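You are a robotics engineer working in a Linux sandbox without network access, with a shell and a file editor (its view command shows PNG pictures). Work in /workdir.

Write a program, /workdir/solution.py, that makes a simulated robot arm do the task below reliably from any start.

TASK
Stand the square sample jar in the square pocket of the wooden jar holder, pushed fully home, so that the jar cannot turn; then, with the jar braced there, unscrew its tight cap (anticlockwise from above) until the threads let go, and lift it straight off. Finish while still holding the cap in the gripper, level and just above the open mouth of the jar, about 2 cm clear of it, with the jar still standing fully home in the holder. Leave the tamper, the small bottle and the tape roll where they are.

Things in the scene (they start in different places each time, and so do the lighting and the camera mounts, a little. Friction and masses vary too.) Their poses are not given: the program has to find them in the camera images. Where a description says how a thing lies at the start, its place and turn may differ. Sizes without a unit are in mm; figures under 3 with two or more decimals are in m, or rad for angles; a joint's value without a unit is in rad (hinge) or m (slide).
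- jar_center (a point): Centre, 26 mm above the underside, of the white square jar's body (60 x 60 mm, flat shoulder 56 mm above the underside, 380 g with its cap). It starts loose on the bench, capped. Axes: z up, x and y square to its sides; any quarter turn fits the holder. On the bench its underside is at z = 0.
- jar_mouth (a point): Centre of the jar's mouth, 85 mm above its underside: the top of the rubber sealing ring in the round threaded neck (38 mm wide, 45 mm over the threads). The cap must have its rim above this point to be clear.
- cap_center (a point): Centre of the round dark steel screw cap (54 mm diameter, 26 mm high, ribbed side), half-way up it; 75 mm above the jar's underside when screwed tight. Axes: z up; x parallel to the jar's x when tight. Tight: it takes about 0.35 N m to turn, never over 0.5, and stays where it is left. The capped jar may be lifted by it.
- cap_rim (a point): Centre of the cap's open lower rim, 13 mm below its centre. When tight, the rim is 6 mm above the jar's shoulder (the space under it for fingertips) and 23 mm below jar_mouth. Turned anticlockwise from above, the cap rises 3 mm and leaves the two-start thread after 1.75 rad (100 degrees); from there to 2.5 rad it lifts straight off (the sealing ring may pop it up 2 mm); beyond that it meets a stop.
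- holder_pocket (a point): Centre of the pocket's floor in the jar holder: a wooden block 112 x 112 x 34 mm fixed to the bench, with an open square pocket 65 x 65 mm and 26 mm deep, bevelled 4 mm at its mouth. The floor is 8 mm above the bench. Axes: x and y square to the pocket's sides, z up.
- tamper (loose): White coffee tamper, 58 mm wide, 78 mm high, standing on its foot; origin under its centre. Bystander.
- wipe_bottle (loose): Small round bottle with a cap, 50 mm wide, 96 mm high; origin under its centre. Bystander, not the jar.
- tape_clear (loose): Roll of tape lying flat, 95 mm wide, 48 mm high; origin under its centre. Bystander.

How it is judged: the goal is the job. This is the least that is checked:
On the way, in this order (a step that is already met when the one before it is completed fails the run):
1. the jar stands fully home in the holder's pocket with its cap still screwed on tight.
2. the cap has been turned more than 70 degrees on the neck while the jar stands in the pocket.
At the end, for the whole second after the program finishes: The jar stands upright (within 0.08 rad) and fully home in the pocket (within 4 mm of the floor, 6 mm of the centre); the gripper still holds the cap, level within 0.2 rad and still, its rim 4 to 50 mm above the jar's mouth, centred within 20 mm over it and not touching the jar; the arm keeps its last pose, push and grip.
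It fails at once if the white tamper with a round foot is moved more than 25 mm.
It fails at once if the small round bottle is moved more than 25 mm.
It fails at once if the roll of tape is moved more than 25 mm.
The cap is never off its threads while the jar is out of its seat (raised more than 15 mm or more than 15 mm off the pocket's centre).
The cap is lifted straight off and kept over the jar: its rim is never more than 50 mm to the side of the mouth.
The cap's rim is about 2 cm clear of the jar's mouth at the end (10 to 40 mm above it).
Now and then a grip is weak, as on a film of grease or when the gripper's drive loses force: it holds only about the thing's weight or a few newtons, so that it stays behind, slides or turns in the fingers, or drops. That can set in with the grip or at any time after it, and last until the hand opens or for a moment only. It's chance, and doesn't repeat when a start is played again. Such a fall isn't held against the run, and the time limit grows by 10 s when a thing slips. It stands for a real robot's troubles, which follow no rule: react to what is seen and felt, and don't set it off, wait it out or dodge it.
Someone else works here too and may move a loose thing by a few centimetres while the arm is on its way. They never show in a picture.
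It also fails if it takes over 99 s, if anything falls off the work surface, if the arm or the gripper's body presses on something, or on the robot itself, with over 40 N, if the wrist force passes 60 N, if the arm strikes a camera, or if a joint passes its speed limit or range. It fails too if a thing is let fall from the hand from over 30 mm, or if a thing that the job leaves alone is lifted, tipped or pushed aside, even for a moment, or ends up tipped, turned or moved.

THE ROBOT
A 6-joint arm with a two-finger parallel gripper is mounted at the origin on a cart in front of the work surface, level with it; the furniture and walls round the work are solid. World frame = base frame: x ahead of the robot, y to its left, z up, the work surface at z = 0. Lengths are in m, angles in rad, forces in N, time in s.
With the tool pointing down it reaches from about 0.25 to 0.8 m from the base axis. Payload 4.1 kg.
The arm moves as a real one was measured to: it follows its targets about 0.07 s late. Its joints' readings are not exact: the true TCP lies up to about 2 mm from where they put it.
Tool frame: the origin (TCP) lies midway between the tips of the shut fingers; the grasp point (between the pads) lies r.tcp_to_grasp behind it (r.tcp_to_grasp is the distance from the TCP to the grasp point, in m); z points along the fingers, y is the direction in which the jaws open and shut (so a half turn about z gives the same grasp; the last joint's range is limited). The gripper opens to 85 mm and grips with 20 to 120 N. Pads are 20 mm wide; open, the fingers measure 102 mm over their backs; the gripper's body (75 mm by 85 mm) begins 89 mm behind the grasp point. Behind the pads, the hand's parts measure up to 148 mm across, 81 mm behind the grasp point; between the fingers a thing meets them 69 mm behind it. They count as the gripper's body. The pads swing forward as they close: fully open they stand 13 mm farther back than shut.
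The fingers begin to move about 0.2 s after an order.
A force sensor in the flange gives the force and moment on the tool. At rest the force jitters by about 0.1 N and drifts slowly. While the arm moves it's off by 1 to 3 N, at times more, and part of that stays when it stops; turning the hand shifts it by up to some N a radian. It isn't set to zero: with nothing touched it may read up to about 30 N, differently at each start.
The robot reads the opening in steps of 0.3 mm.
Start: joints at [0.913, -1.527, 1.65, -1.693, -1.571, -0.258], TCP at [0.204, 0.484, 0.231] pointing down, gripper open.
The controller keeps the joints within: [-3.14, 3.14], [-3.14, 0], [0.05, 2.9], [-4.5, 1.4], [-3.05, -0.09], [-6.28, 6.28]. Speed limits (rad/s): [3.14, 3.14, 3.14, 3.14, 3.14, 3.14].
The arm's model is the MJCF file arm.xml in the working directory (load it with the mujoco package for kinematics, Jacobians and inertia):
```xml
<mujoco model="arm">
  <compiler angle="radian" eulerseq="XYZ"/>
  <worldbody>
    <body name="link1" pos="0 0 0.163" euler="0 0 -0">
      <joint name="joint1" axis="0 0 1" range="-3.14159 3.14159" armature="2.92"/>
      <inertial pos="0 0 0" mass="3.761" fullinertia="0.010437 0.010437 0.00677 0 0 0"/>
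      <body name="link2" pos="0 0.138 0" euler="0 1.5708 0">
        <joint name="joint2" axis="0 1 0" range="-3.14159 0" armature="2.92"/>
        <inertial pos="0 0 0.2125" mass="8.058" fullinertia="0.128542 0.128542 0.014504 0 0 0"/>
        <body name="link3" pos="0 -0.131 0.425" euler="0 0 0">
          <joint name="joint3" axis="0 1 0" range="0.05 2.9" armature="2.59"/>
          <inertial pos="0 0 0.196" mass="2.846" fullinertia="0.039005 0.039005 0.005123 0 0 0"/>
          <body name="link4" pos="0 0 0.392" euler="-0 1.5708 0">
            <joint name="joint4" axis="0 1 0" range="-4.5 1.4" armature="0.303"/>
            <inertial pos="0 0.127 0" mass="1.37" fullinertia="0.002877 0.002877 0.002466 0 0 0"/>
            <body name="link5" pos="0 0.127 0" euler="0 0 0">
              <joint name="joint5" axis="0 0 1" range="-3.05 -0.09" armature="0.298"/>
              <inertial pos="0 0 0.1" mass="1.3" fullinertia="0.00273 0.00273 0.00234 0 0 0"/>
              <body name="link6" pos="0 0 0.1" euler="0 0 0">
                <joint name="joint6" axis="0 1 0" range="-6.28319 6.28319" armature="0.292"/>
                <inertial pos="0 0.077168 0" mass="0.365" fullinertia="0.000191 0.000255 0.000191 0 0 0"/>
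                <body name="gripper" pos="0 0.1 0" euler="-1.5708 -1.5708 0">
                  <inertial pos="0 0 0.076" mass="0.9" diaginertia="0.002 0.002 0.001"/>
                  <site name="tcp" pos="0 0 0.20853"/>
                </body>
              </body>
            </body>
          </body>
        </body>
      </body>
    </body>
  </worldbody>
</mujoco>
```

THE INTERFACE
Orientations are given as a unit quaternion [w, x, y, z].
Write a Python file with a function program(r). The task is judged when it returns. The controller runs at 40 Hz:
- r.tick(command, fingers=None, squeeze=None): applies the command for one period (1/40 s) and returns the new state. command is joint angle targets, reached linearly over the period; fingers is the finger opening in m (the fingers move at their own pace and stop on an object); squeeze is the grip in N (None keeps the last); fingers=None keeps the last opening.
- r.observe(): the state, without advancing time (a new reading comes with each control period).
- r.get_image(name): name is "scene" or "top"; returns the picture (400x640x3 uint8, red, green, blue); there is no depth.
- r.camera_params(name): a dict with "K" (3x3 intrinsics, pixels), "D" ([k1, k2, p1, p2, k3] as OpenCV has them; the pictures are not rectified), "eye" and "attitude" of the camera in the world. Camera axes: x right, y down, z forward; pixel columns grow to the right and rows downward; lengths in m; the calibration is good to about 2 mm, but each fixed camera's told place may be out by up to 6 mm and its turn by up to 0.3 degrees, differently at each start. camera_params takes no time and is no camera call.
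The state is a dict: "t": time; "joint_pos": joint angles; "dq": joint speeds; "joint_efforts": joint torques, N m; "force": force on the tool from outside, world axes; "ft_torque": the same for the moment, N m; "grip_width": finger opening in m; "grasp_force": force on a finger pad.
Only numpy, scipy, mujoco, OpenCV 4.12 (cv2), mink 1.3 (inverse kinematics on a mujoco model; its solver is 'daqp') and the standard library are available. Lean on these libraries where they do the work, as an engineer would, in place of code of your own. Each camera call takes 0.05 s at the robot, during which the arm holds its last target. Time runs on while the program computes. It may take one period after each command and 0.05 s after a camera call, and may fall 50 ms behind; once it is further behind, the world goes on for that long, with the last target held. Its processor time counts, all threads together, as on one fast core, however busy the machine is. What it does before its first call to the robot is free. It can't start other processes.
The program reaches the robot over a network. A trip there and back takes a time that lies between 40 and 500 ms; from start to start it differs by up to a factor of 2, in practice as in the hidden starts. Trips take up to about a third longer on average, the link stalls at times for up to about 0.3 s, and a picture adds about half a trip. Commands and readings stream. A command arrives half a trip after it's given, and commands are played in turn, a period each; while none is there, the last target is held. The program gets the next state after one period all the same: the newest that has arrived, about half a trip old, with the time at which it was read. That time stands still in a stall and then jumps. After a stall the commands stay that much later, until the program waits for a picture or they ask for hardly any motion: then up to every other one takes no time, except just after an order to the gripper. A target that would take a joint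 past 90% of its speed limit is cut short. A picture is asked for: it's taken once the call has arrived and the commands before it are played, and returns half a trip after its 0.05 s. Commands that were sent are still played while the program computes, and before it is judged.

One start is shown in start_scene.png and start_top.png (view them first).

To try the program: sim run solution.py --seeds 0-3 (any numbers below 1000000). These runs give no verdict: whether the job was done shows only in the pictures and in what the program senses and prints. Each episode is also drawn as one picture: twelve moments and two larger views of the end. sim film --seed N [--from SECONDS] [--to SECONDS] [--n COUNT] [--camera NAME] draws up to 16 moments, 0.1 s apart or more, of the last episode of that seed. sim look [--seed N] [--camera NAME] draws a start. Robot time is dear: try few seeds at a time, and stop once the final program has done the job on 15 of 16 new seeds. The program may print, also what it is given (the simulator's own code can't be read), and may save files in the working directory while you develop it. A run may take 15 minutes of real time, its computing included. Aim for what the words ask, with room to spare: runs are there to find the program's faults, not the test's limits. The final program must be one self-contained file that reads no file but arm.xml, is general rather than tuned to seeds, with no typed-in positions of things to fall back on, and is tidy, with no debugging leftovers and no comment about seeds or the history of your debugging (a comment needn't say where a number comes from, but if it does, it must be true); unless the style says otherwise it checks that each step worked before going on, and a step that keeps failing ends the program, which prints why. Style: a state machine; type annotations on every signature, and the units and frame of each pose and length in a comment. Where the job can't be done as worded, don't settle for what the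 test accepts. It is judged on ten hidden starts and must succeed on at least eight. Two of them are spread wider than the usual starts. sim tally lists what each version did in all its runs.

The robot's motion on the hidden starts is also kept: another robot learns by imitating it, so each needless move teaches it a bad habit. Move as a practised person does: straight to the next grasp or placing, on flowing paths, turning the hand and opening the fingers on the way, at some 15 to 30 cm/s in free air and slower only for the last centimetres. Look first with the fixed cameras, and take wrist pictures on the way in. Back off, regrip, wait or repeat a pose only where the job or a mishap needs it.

View /workdir/start_scene.png

View /workdir/start_top.png

```bash
cd /workdir; ls -la; cat arm.xml; sim --help; sim run --help; sim look --help; sim film --help; nproc; python -V
```

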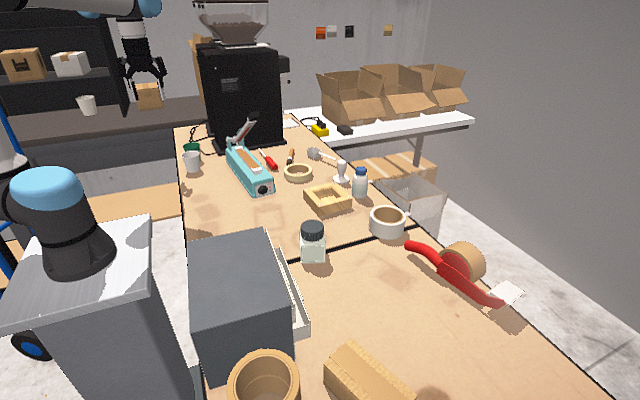

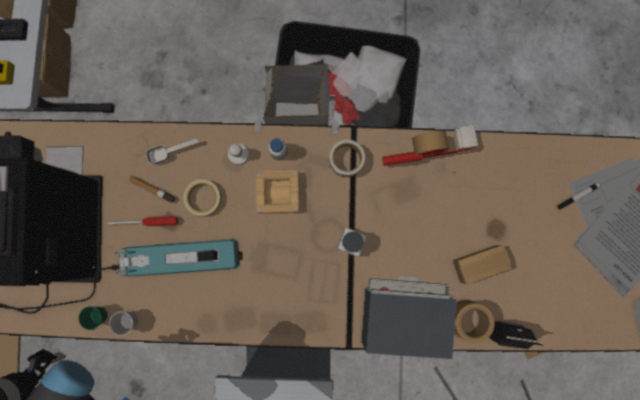

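```text
total 800
drwxr-xr-x  3 agent agent   4096 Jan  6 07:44 .
drwxr-xr-x 23 root  root    4096 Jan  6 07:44 ..
-rw-r--r--  1 agent agent   1909 Jan  1  1970 arm.xml
drwxr-xr-x  2 agent agent   4096 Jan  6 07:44 pics
-rw-r--r--  1 agent agent 454742 Jan  1  1970 start_scene.png
-rw-r--r--  1 agent agent 341790 Jan  1  1970 start_top.png
<mujoco model="arm">
  <compiler angle="radian" eulerseq="XYZ"/>
  <worldbody>
    <body name="link1" pos="0 0 0.163" euler="0 0 -0">
      <joint name="joint1" axis="0 0 1" range="-3.14159 3.14159" armature="2.92"/>
      <inertial pos="0 0 0" mass="3.761" fullinertia="0.010437 0.010437 0.00677 0 0 0"/>
      <body name="link2" pos="0 0.138 0" euler="0 1.5708 0">
        <joint name="joint2" axis="0 1 0" range="-3.14159 0" armature="2.92"/>
        <inertial pos="0 0 0.2125" mass="8.058" fullinertia="0.128542 0.128542 0.014504 0 0 0"/>
        <body name="link3" pos="0 -0.131 0.425" euler="0 0 0">
          <joint name="joint3" axis="0 1 0" range="0.05 2.9" armature="2.59"/>
          <inertial pos="0 0 0.196" mass="2.846" fullinertia="0.039005 0.039005 0.005123 0 0 0"/>
          <body name="link4" pos="0 0 0.392" euler="-0 1.5708 0">
            <joint name="joint4" axis="0 1 0" range="-4.5 1.4" armature="0.303"/>
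            <inertial pos="0 0.127 0" mass="1.37" fullinertia="0.002877 0.002877 0.002466 0 0 0"/>
            <body name="link5" pos="0 0.127 0" euler="0 0 0">
              <joint name="joint5" axis="0 0 1" range="-3.05 -0.09" armature="0.298"/>
              <inertial pos="0 0 0.1" mass="1.3" fullinertia="0.00273 0.00273 0.00234 0 0 0"/>
              <body name="link6" pos="0 0 0.1" euler="0 0 0">
                <joint name="joint6" axis="0 1 0" range="-6.28319 6.28319" armature="0.292"/>
                <inertial pos="0 0.077168 0" mass="0.365" fullinertia="0.000191 0.000255 0.000191 0 0 0"/>
                <body name="gripper" pos="0 0.1 0" euler="-1.5708 -1.5708 0">
                  <inertial pos="0 0 0.076" mass="0.9" diaginertia="0.002 0.002 0.001"/>
                  <site name="tcp" pos="0 0 0.20853"/>
                </body>
              </body>
            </body>
          </body>
        </body>
      </body>
    </body>
  </worldbody>
</mujoco>usage: sim [-h] {run,look,film,tally} ...

positional arguments:
  {run,look,film,tally}

options:
  -h, --help            show this help message and exit
usage: sim run [-h] [--seeds SEEDS] [--film] program

positional arguments:
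  program

options:
  -h, --help     show this help message and exit
  --seeds SEEDS
  --film
usage: sim look [-h] [--seed SEED] [--camera CAMERA]

options:
  -h, --help       show this help message and exit
  --seed SEED
  --camera CAMERA
usage: sim film [-h] [--seed SEED] [--from START] [--to STOP] [--n N]
                [--camera CAMERA]

options:
  -h, --help       show this help message and exit
  --seed SEED
  --from START
  --to STOP
  --n N
  --camera CAMERA
4
Python 3.13.15
```

```bash
cd /workdir; for s in 0 1; do sim look --seed $s; done; sim look --seed 2 --camera top; ls -la pics; sim tally; python -c "import cv2;print(cv2.imread('start_top.png').shape)"; pip list 2>/dev/null
```

```text
picture: /workdir/pics/look_1.png
picture: /workdir/pics/look_2.png
picture: /workdir/pics/look_3.png
total 1236
drwxr-xr-x 2 agent agent   4096 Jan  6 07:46 .
drwxr-xr-x 3 agent agent   4096 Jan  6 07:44 ..
-rw-r--r-- 1 agent agent 446702 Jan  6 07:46 look_1.png
-rw-r--r-- 1 agent agent 455581 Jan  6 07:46 look_2.png
-rw-r--r-- 1 agent agent 346816 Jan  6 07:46 look_3.png
no runs yet
(400, 640, 3)
```

View /workdir/pics/look_1.png

View /workdir/pics/look_2.png

View /workdir/pics/look_3.png

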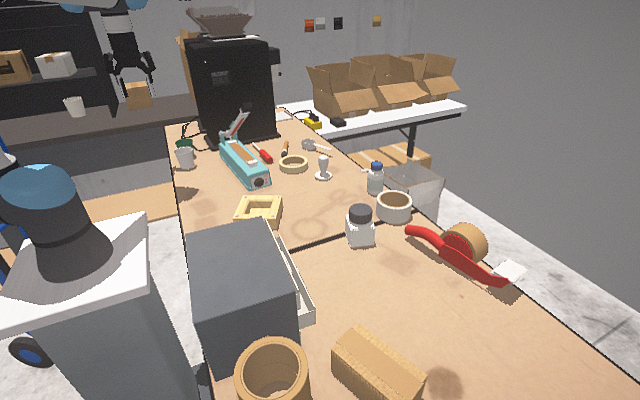

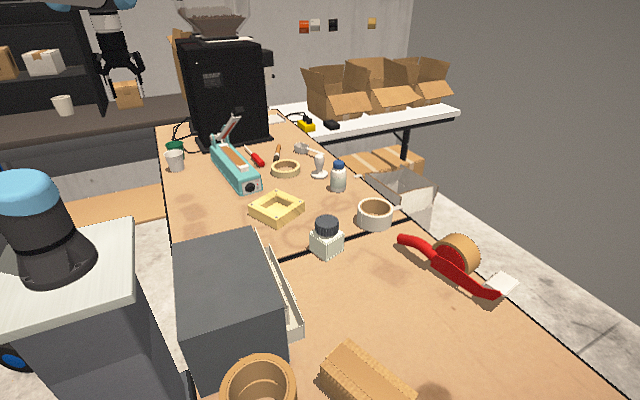

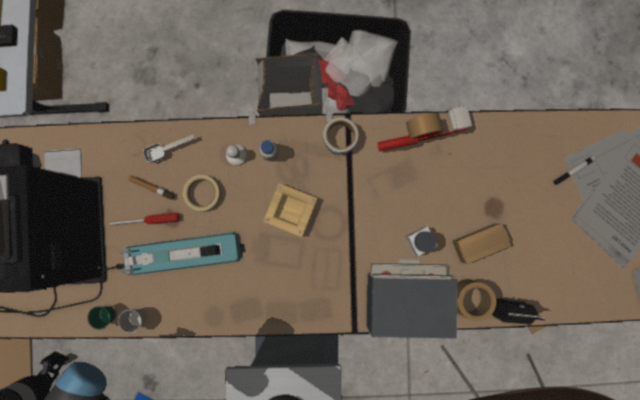

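```bash
cd /workdir; mkdir -p data; cat > probe.py <<'E'
import numpy as np, pickle, glob, time
def program(r):
    print([a for a in dir(r) if not a.startswith('_')], r.tcp_to_grasp)
    s=r.observe(); print(s)
    d={}
    for n in ('top','scene'):
        d[n]=r.get_image(n); d[n+'_p']=r.camera_params(n); print(r.observe()['t'])
    d['top2']=r.get_image('top')
    print(d['top_p'],d['scene_p'])
    ts=[]
    for i in range(6): ts.append(round(r.tick(s['joint_pos'])['t'],3))
    print(ts)
    k=len(glob.glob('data/p_*.pkl'))
    pickle.dump(d,open(f'data/p_{time.time():.3f}.pkl','wb'))
E
sim run probe.py --seeds 0-1; ls data pics
```

```text
seed 0: ran (3.56 s)
  peaks (forces smoothed over 0.04 s; joint_speed as a share of its limit): {'wrist_N': 0.02, 'joint_speed': 0.0}
  printed:
    ['Unreachable', 'camera_params', 'get_image', 'observe', 'tcp_to_grasp', 'tick'] 0.0188
    {'t': 0.0, 'joint_pos': array([ 0.9129  , -1.527096,  1.649604, -1.6932  , -1.5708  , -0.258108]), 'dq': array([ 7.90866267e-04, -1.40844785e-04, -1.42303736e-03, -5.51645339e-05,
           -1.05765948e-03, -1.80908853e-05]), 'joint_efforts': array([ 2.68724896e-02, -2.48558873e+01, -2.29617960e+01, -2.55274242e+00,
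           -4.07718937e-03,  1.30632319e-02]), 'force': array([  3.74903728,   6.80810458, -11.37821509]), 'ft_torque': array([ 0.16322428, -0.21439284, -0.07402484]), 'grasp_force': 0.0, 'grip_width': 0.08534399999999999}
    0.4667
    1.0667
    {'K': array([[512.04531051,   0.        , 317.19795911],
           [  0.        , 512.04531051, 204.08096658],
           [  0.        ,   0.        ,   1.        ]]), 'D': array([-0.09167333,  0.        ,  0.        ,  0.        ,  0.        ]), 'eye': array([ 0.53590976, -0.09248524,  1.39171071]), 'attitude': array([-0.01983134,  0.70777896, -0.7058484 ,  0.02082569])} {'K': array([[325.7328746 ,   0.        , 320.46941563],
           [  0.        , 325.7328746 , 196.95947288],
           [  0.        ,   0.        ,   1.        ]]), 'D': array([-0.03116374,  0.        ,  0.        ,  0.        ,  0.        ]), 'eye': array([ 0.29047106, -0.76974228,  0.52408247]), 'attitude': array([-0.47486319,  0.85176087, -0.19985476,  0.09521787])}
    [1.725, 1.758, 1.783, 1.8, 1.825, 1.85]
seed 1: ran (3.16 s)
  peaks (forces smoothed over 0.04 s; joint_speed as a share of its limit): {'wrist_N': 0.02, 'joint_speed': 0.0}
  printed:
    ['Unreachable', 'camera_params', 'get_image', 'observe', 'tcp_to_grasp', 'tick'] 0.0188
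    {'t': 0.0, 'joint_pos': array([ 0.9129  , -1.527096,  1.649604, -1.6932  , -1.5708  , -0.258096]), 'dq': array([ 0.00011006,  0.00033907, -0.00127783,  0.0003136 ,  0.0008368 ,
            0.00084093]), 'joint_efforts': array([  0.03394552, -24.89865788, -22.94565291,  -2.5478986 ,
             0.03196538,   0.03039021]), 'force': array([ 0.90400775, -6.77380897, -2.94167424]), 'ft_torque': array([-0.06815062,  0.02931563, -0.0812475 ]), 'grasp_force': 0.0, 'grip_width': 0.08534399999999999}
    0.3417
    0.8667
    {'K': array([[512.04531051,   0.        , 317.19795911],
           [  0.        , 512.04531051, 204.08096658],
           [  0.        ,   0.        ,   1.        ]]), 'D': array([-0.09167333,  0.        ,  0.        ,  0.        ,  0.        ]), 'eye': array([ 0.53568599, -0.10317583,  1.38722695]), 'attitude': array([ 0.00946055, -0.70018197,  0.71376736, -0.01385161])} {'K': array([[325.7328746 ,   0.        , 320.46941563],
           [  0.        , 325.7328746 , 196.95947288],
           [  0.        ,   0.        ,   1.        ]]), 'D': array([-0.03116374,  0.        ,  0.        ,  0.        ,  0.        ]), 'eye': array([ 0.30664216, -0.75135744,  0.52675161]), 'attitude': array([-0.47205067,  0.85252912, -0.19684126,  0.10777652])}
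    [1.408, 1.45, 1.467, 1.467, 1.525, 1.55]
seed 0 drawn, picture: /workdir/pics/film_2_0.png
seed 1 drawn, picture: /workdir/pics/film_2_1.png
2 run
data:
p_1799221587.055.pkl
p_1799221587.509.pkl

pics:
film_2_0.png
film_2_1.png
look_1.png
look_2.png
look_3.png
```

```bash
cd /workdir; cat > probe.py <<'E'
import numpy as np, pickle, glob, time
def program(r):
    d={}
    for n in ('top','scene'):
        d[n]=r.get_image(n); d[n+'_p']=r.camera_params(n)
    print(r.observe()['t'])
    pickle.dump(d,open(f'data/p_{time.time():.3f}.pkl','wb'))
E
sim run probe.py --seeds 2-19 | grep -v peaks | tr '\n' ' ' | cut -c1-1500; ls data
cat > mont.py <<'E'
import pickle,glob,cv2,numpy as np
fs=sorted(glob.glob('data/p_*.pkl'))
T=[];S=[]
for i,f in enumerate(fs):
    d=pickle.load(open(f,'rb'))
    t=d['top'][80:360,170:520,::-1].copy(); cv2.putText(t,str(i),(5,20),0,.7,(0,0,255),2);T.append(t)
    s=d['scene'][100:340,170:500,::-1].copy(); cv2.putText(s,str(i),(5,20),0,.7,(0,0,255),2);S.append(s)
for n,L in (('T',T),('S',S)):
    cv2.imwrite(f'pics/m{n}.png',np.vstack([np.hstack(L[i:i+5]) for i in range(0,20,5)]))
E
python mont.py
```

View /workdir/pics/mT.png

View /workdir/pics/mS.png

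View /workdir/pics/film_2_0.png

```text
seed 2: ran (2.39 s)   printed:     0.9333 seed 3: ran (2.3 s)   printed:     0.85 seed 4: ran (2.58 s)   printed:     1.0917 seed 5: ran (2.57 s)   printed:     1.0667 seed 6: ran (2.37 s)   printed:     0.9 seed 7: ran (2.42 s)   printed:     0.9583 seed 8: ran (2.41 s)   printed:     0.95 seed 9: ran (2.45 s)   printed:     0.9833 seed 10: ran (2.21 s)   printed:     0.7667 seed 11: ran (2.74 s)   printed:     1.2083 seed 12: ran (2.88 s)   printed:     1.3083 seed 13: ran (2.37 s)   printed:     0.9 seed 14: ran (2.88 s)   printed:     1.3417 seed 15: ran (2.43 s)   printed:     0.9667 seed 16: ran (2.28 s)   printed:     0.8333 seed 17: ran (2.97 s)   printed:     1.4167 seed 18: ran (2.73 s)   printed:     1.2083 seed 19: ran (2.54 s)   printed:     1.0333 18 run 
p_1799221587.055.pkl
p_1799221587.509.pkl
p_1799221607.599.pkl
p_1799221608.479.pkl
p_1799221609.453.pkl
p_1799221609.545.pkl
p_1799221614.171.pkl
p_1799221615.426.pkl
p_1799221616.127.pkl
p_1799221616.393.pkl
p_1799221619.898.pkl
p_1799221622.466.pkl
p_1799221623.247.pkl
p_1799221623.326.pkl
p_1799221626.756.pkl
p_1799221629.362.pkl
p_1799221630.335.pkl
p_1799221630.587.pkl
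p_1799221633.349.pkl
p_1799221635.183.pkl
```

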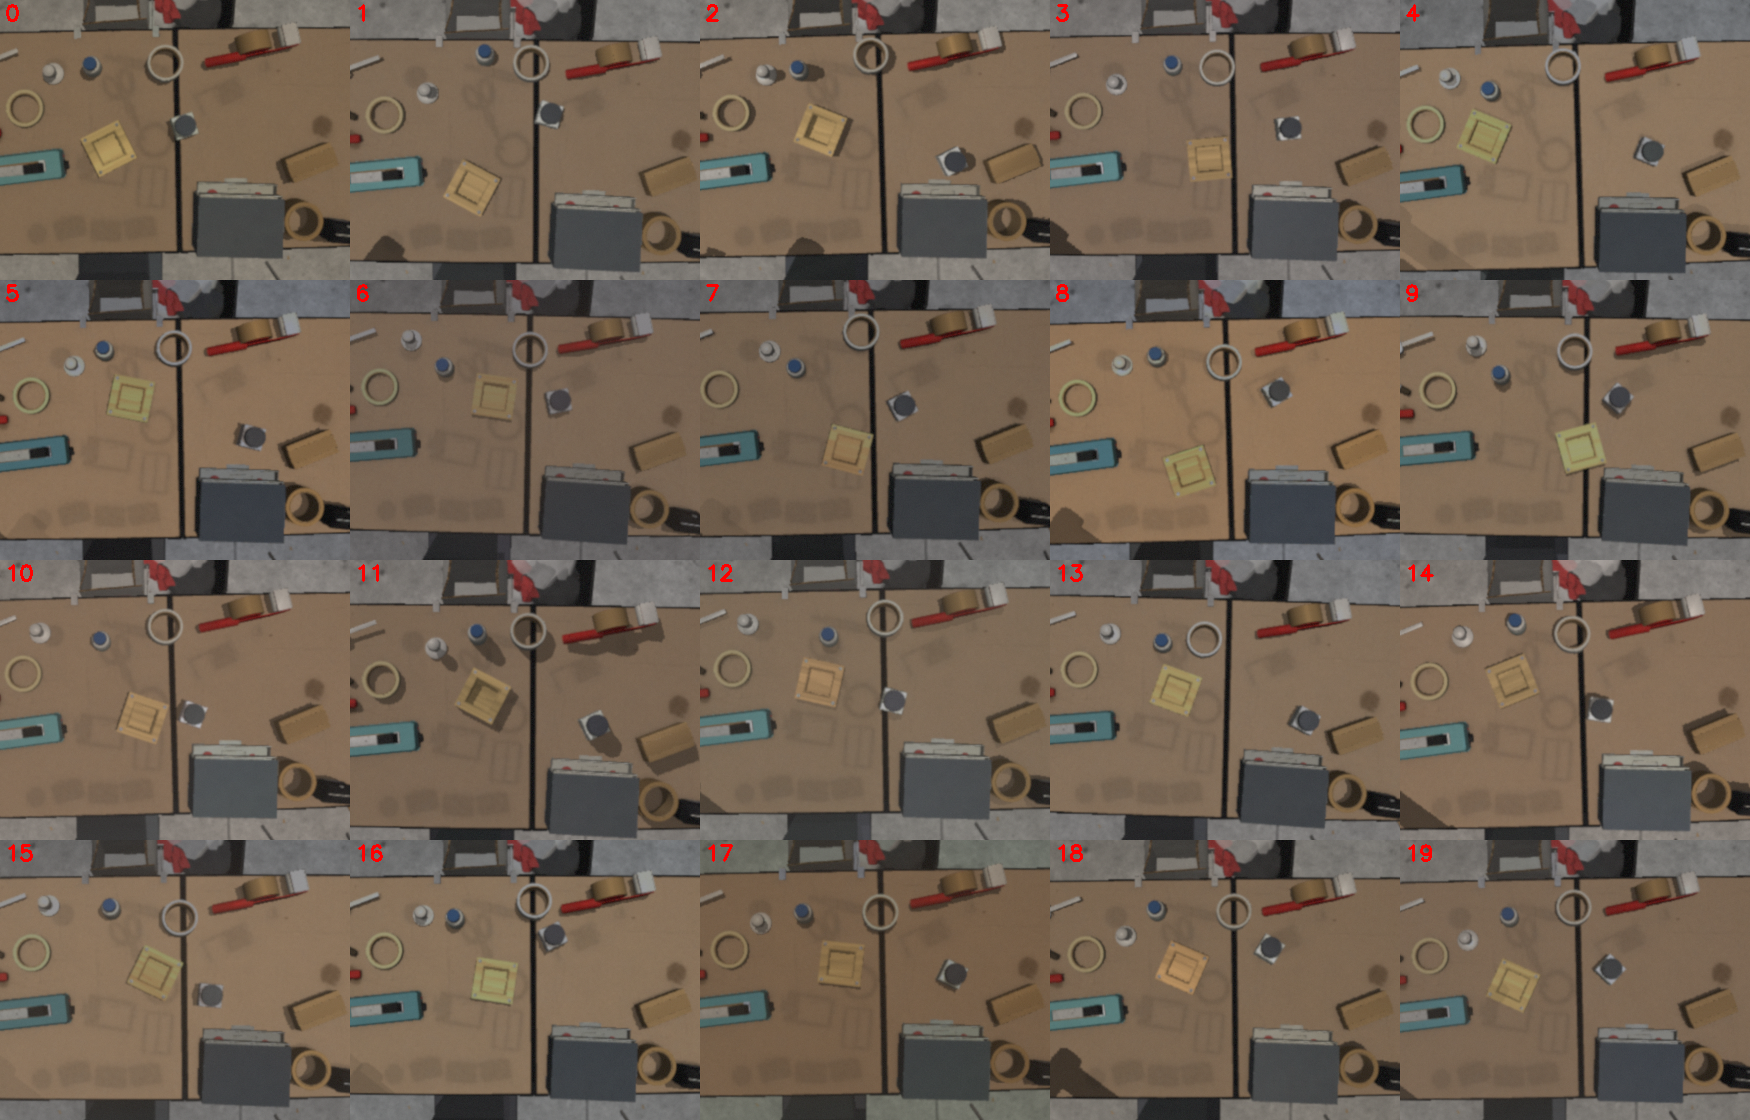

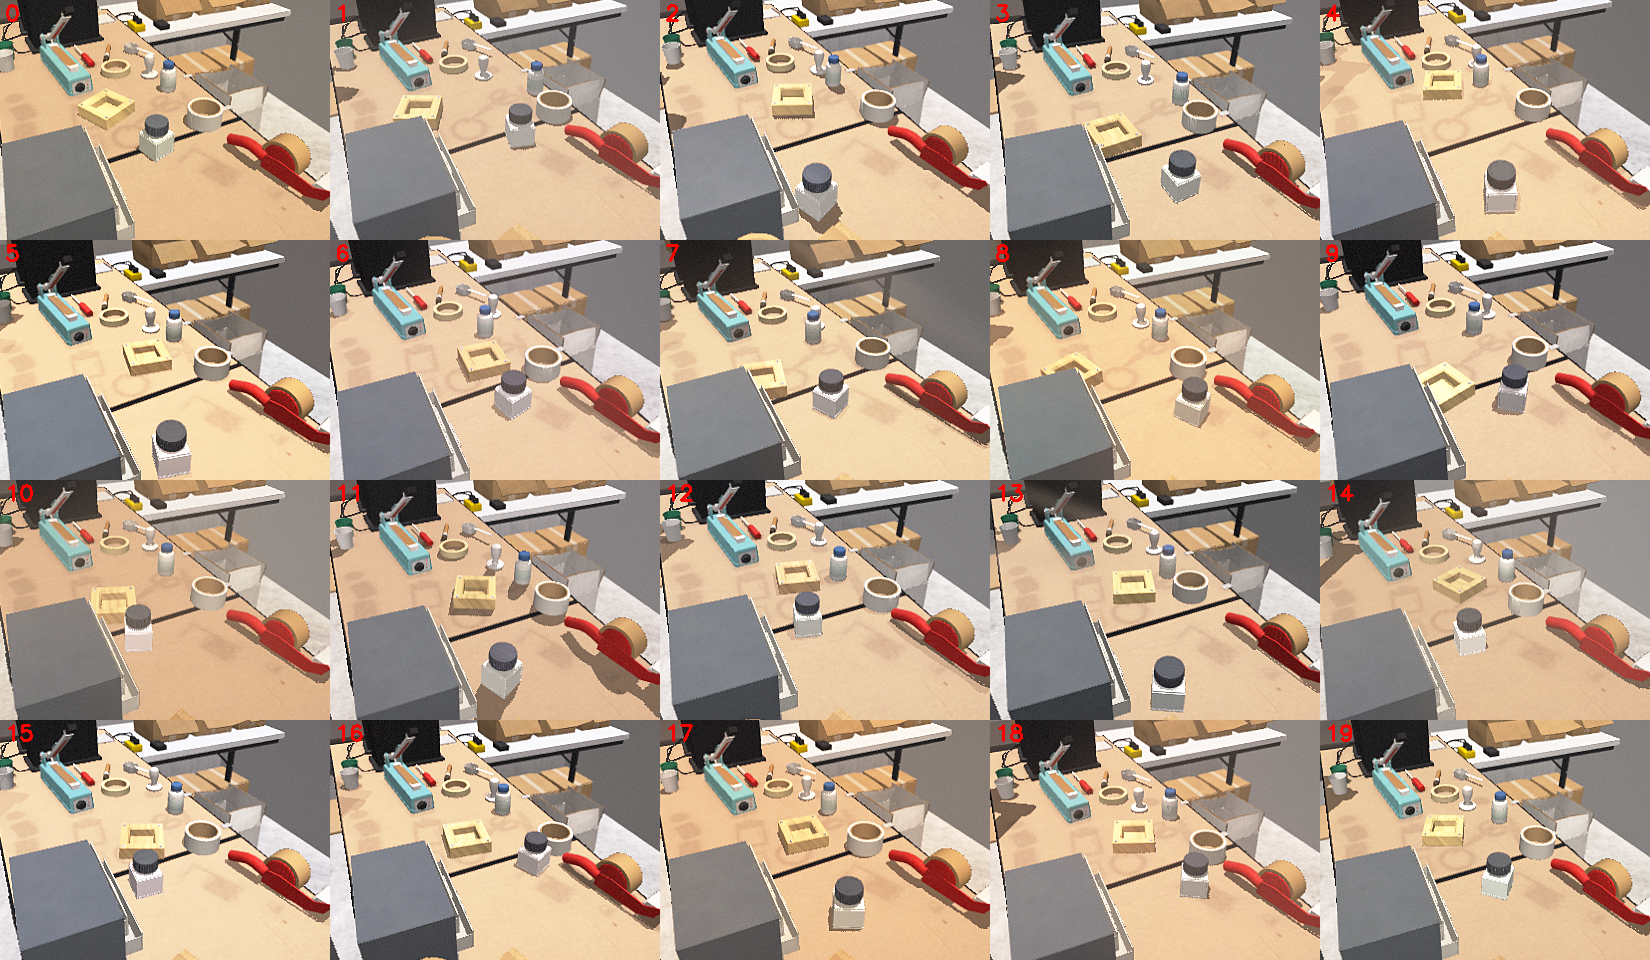

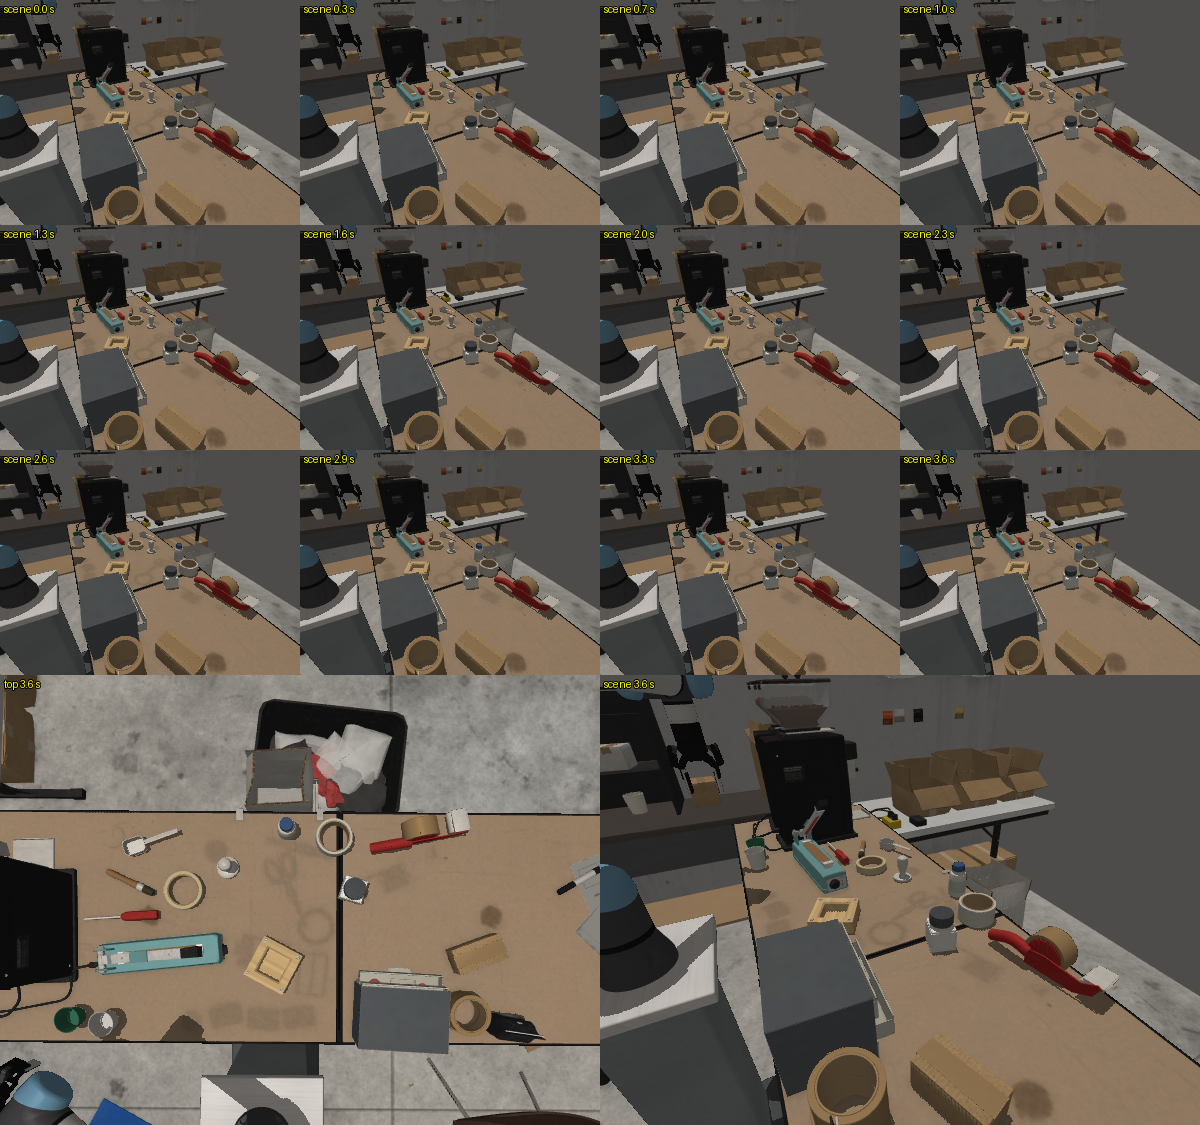

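```bash
cd /workdir; cat > mont2.py <<'E'
import pickle,glob,cv2,numpy as np
from scipy.spatial.transform import Rotation as Ro
fs=sorted(glob.glob('data/p_*.pkl'))
def proj(p,P):
    R=Ro.from_quat(p['attitude'],scalar_first=True).as_matrix()
    return cv2.projectPoints((P-p['eye'])@R,np.zeros(3),np.zeros(3),p['K'],p['D'])[0][:,0]
rows=[]
for i in (0,6,8,11,10,17):
    d=pickle.load(open(fs[i],'rb'))
    row=[]
    for n in('top','scene'):
        xs=np.arange(.85,.25,-.0012);ys=np.arange(.25,-.45,-.0012)
        X,Y=np.meshgrid(xs,ys,indexing='ij')
        uv=proj(d[n+'_p'],np.c_[X.ravel(),Y.ravel(),0*X.ravel()+.0]).reshape(*X.shape,2).astype(np.float32)
        im=cv2.remap(d[n],uv,None,cv2.INTER_CUBIC)[:,:,::-1].copy()
        for x in np.arange(.3,.85,.1):
            for y in np.arange(-.4,.25,.1):
                cv2.circle(im,(int((.25-y)/.0012),int((.85-x)/.0012)),1,(0,0,255),-1)
        row.append(im)
    rows.append(np.vstack(row))
cv2.imwrite('pics/a.png',np.hstack(rows[:3]));cv2.imwrite('pics/b.png',np.hstack(rows[3:]))
E
python mont2.py
```

View /workdir/pics/a.png

View /workdir/pics/b.png

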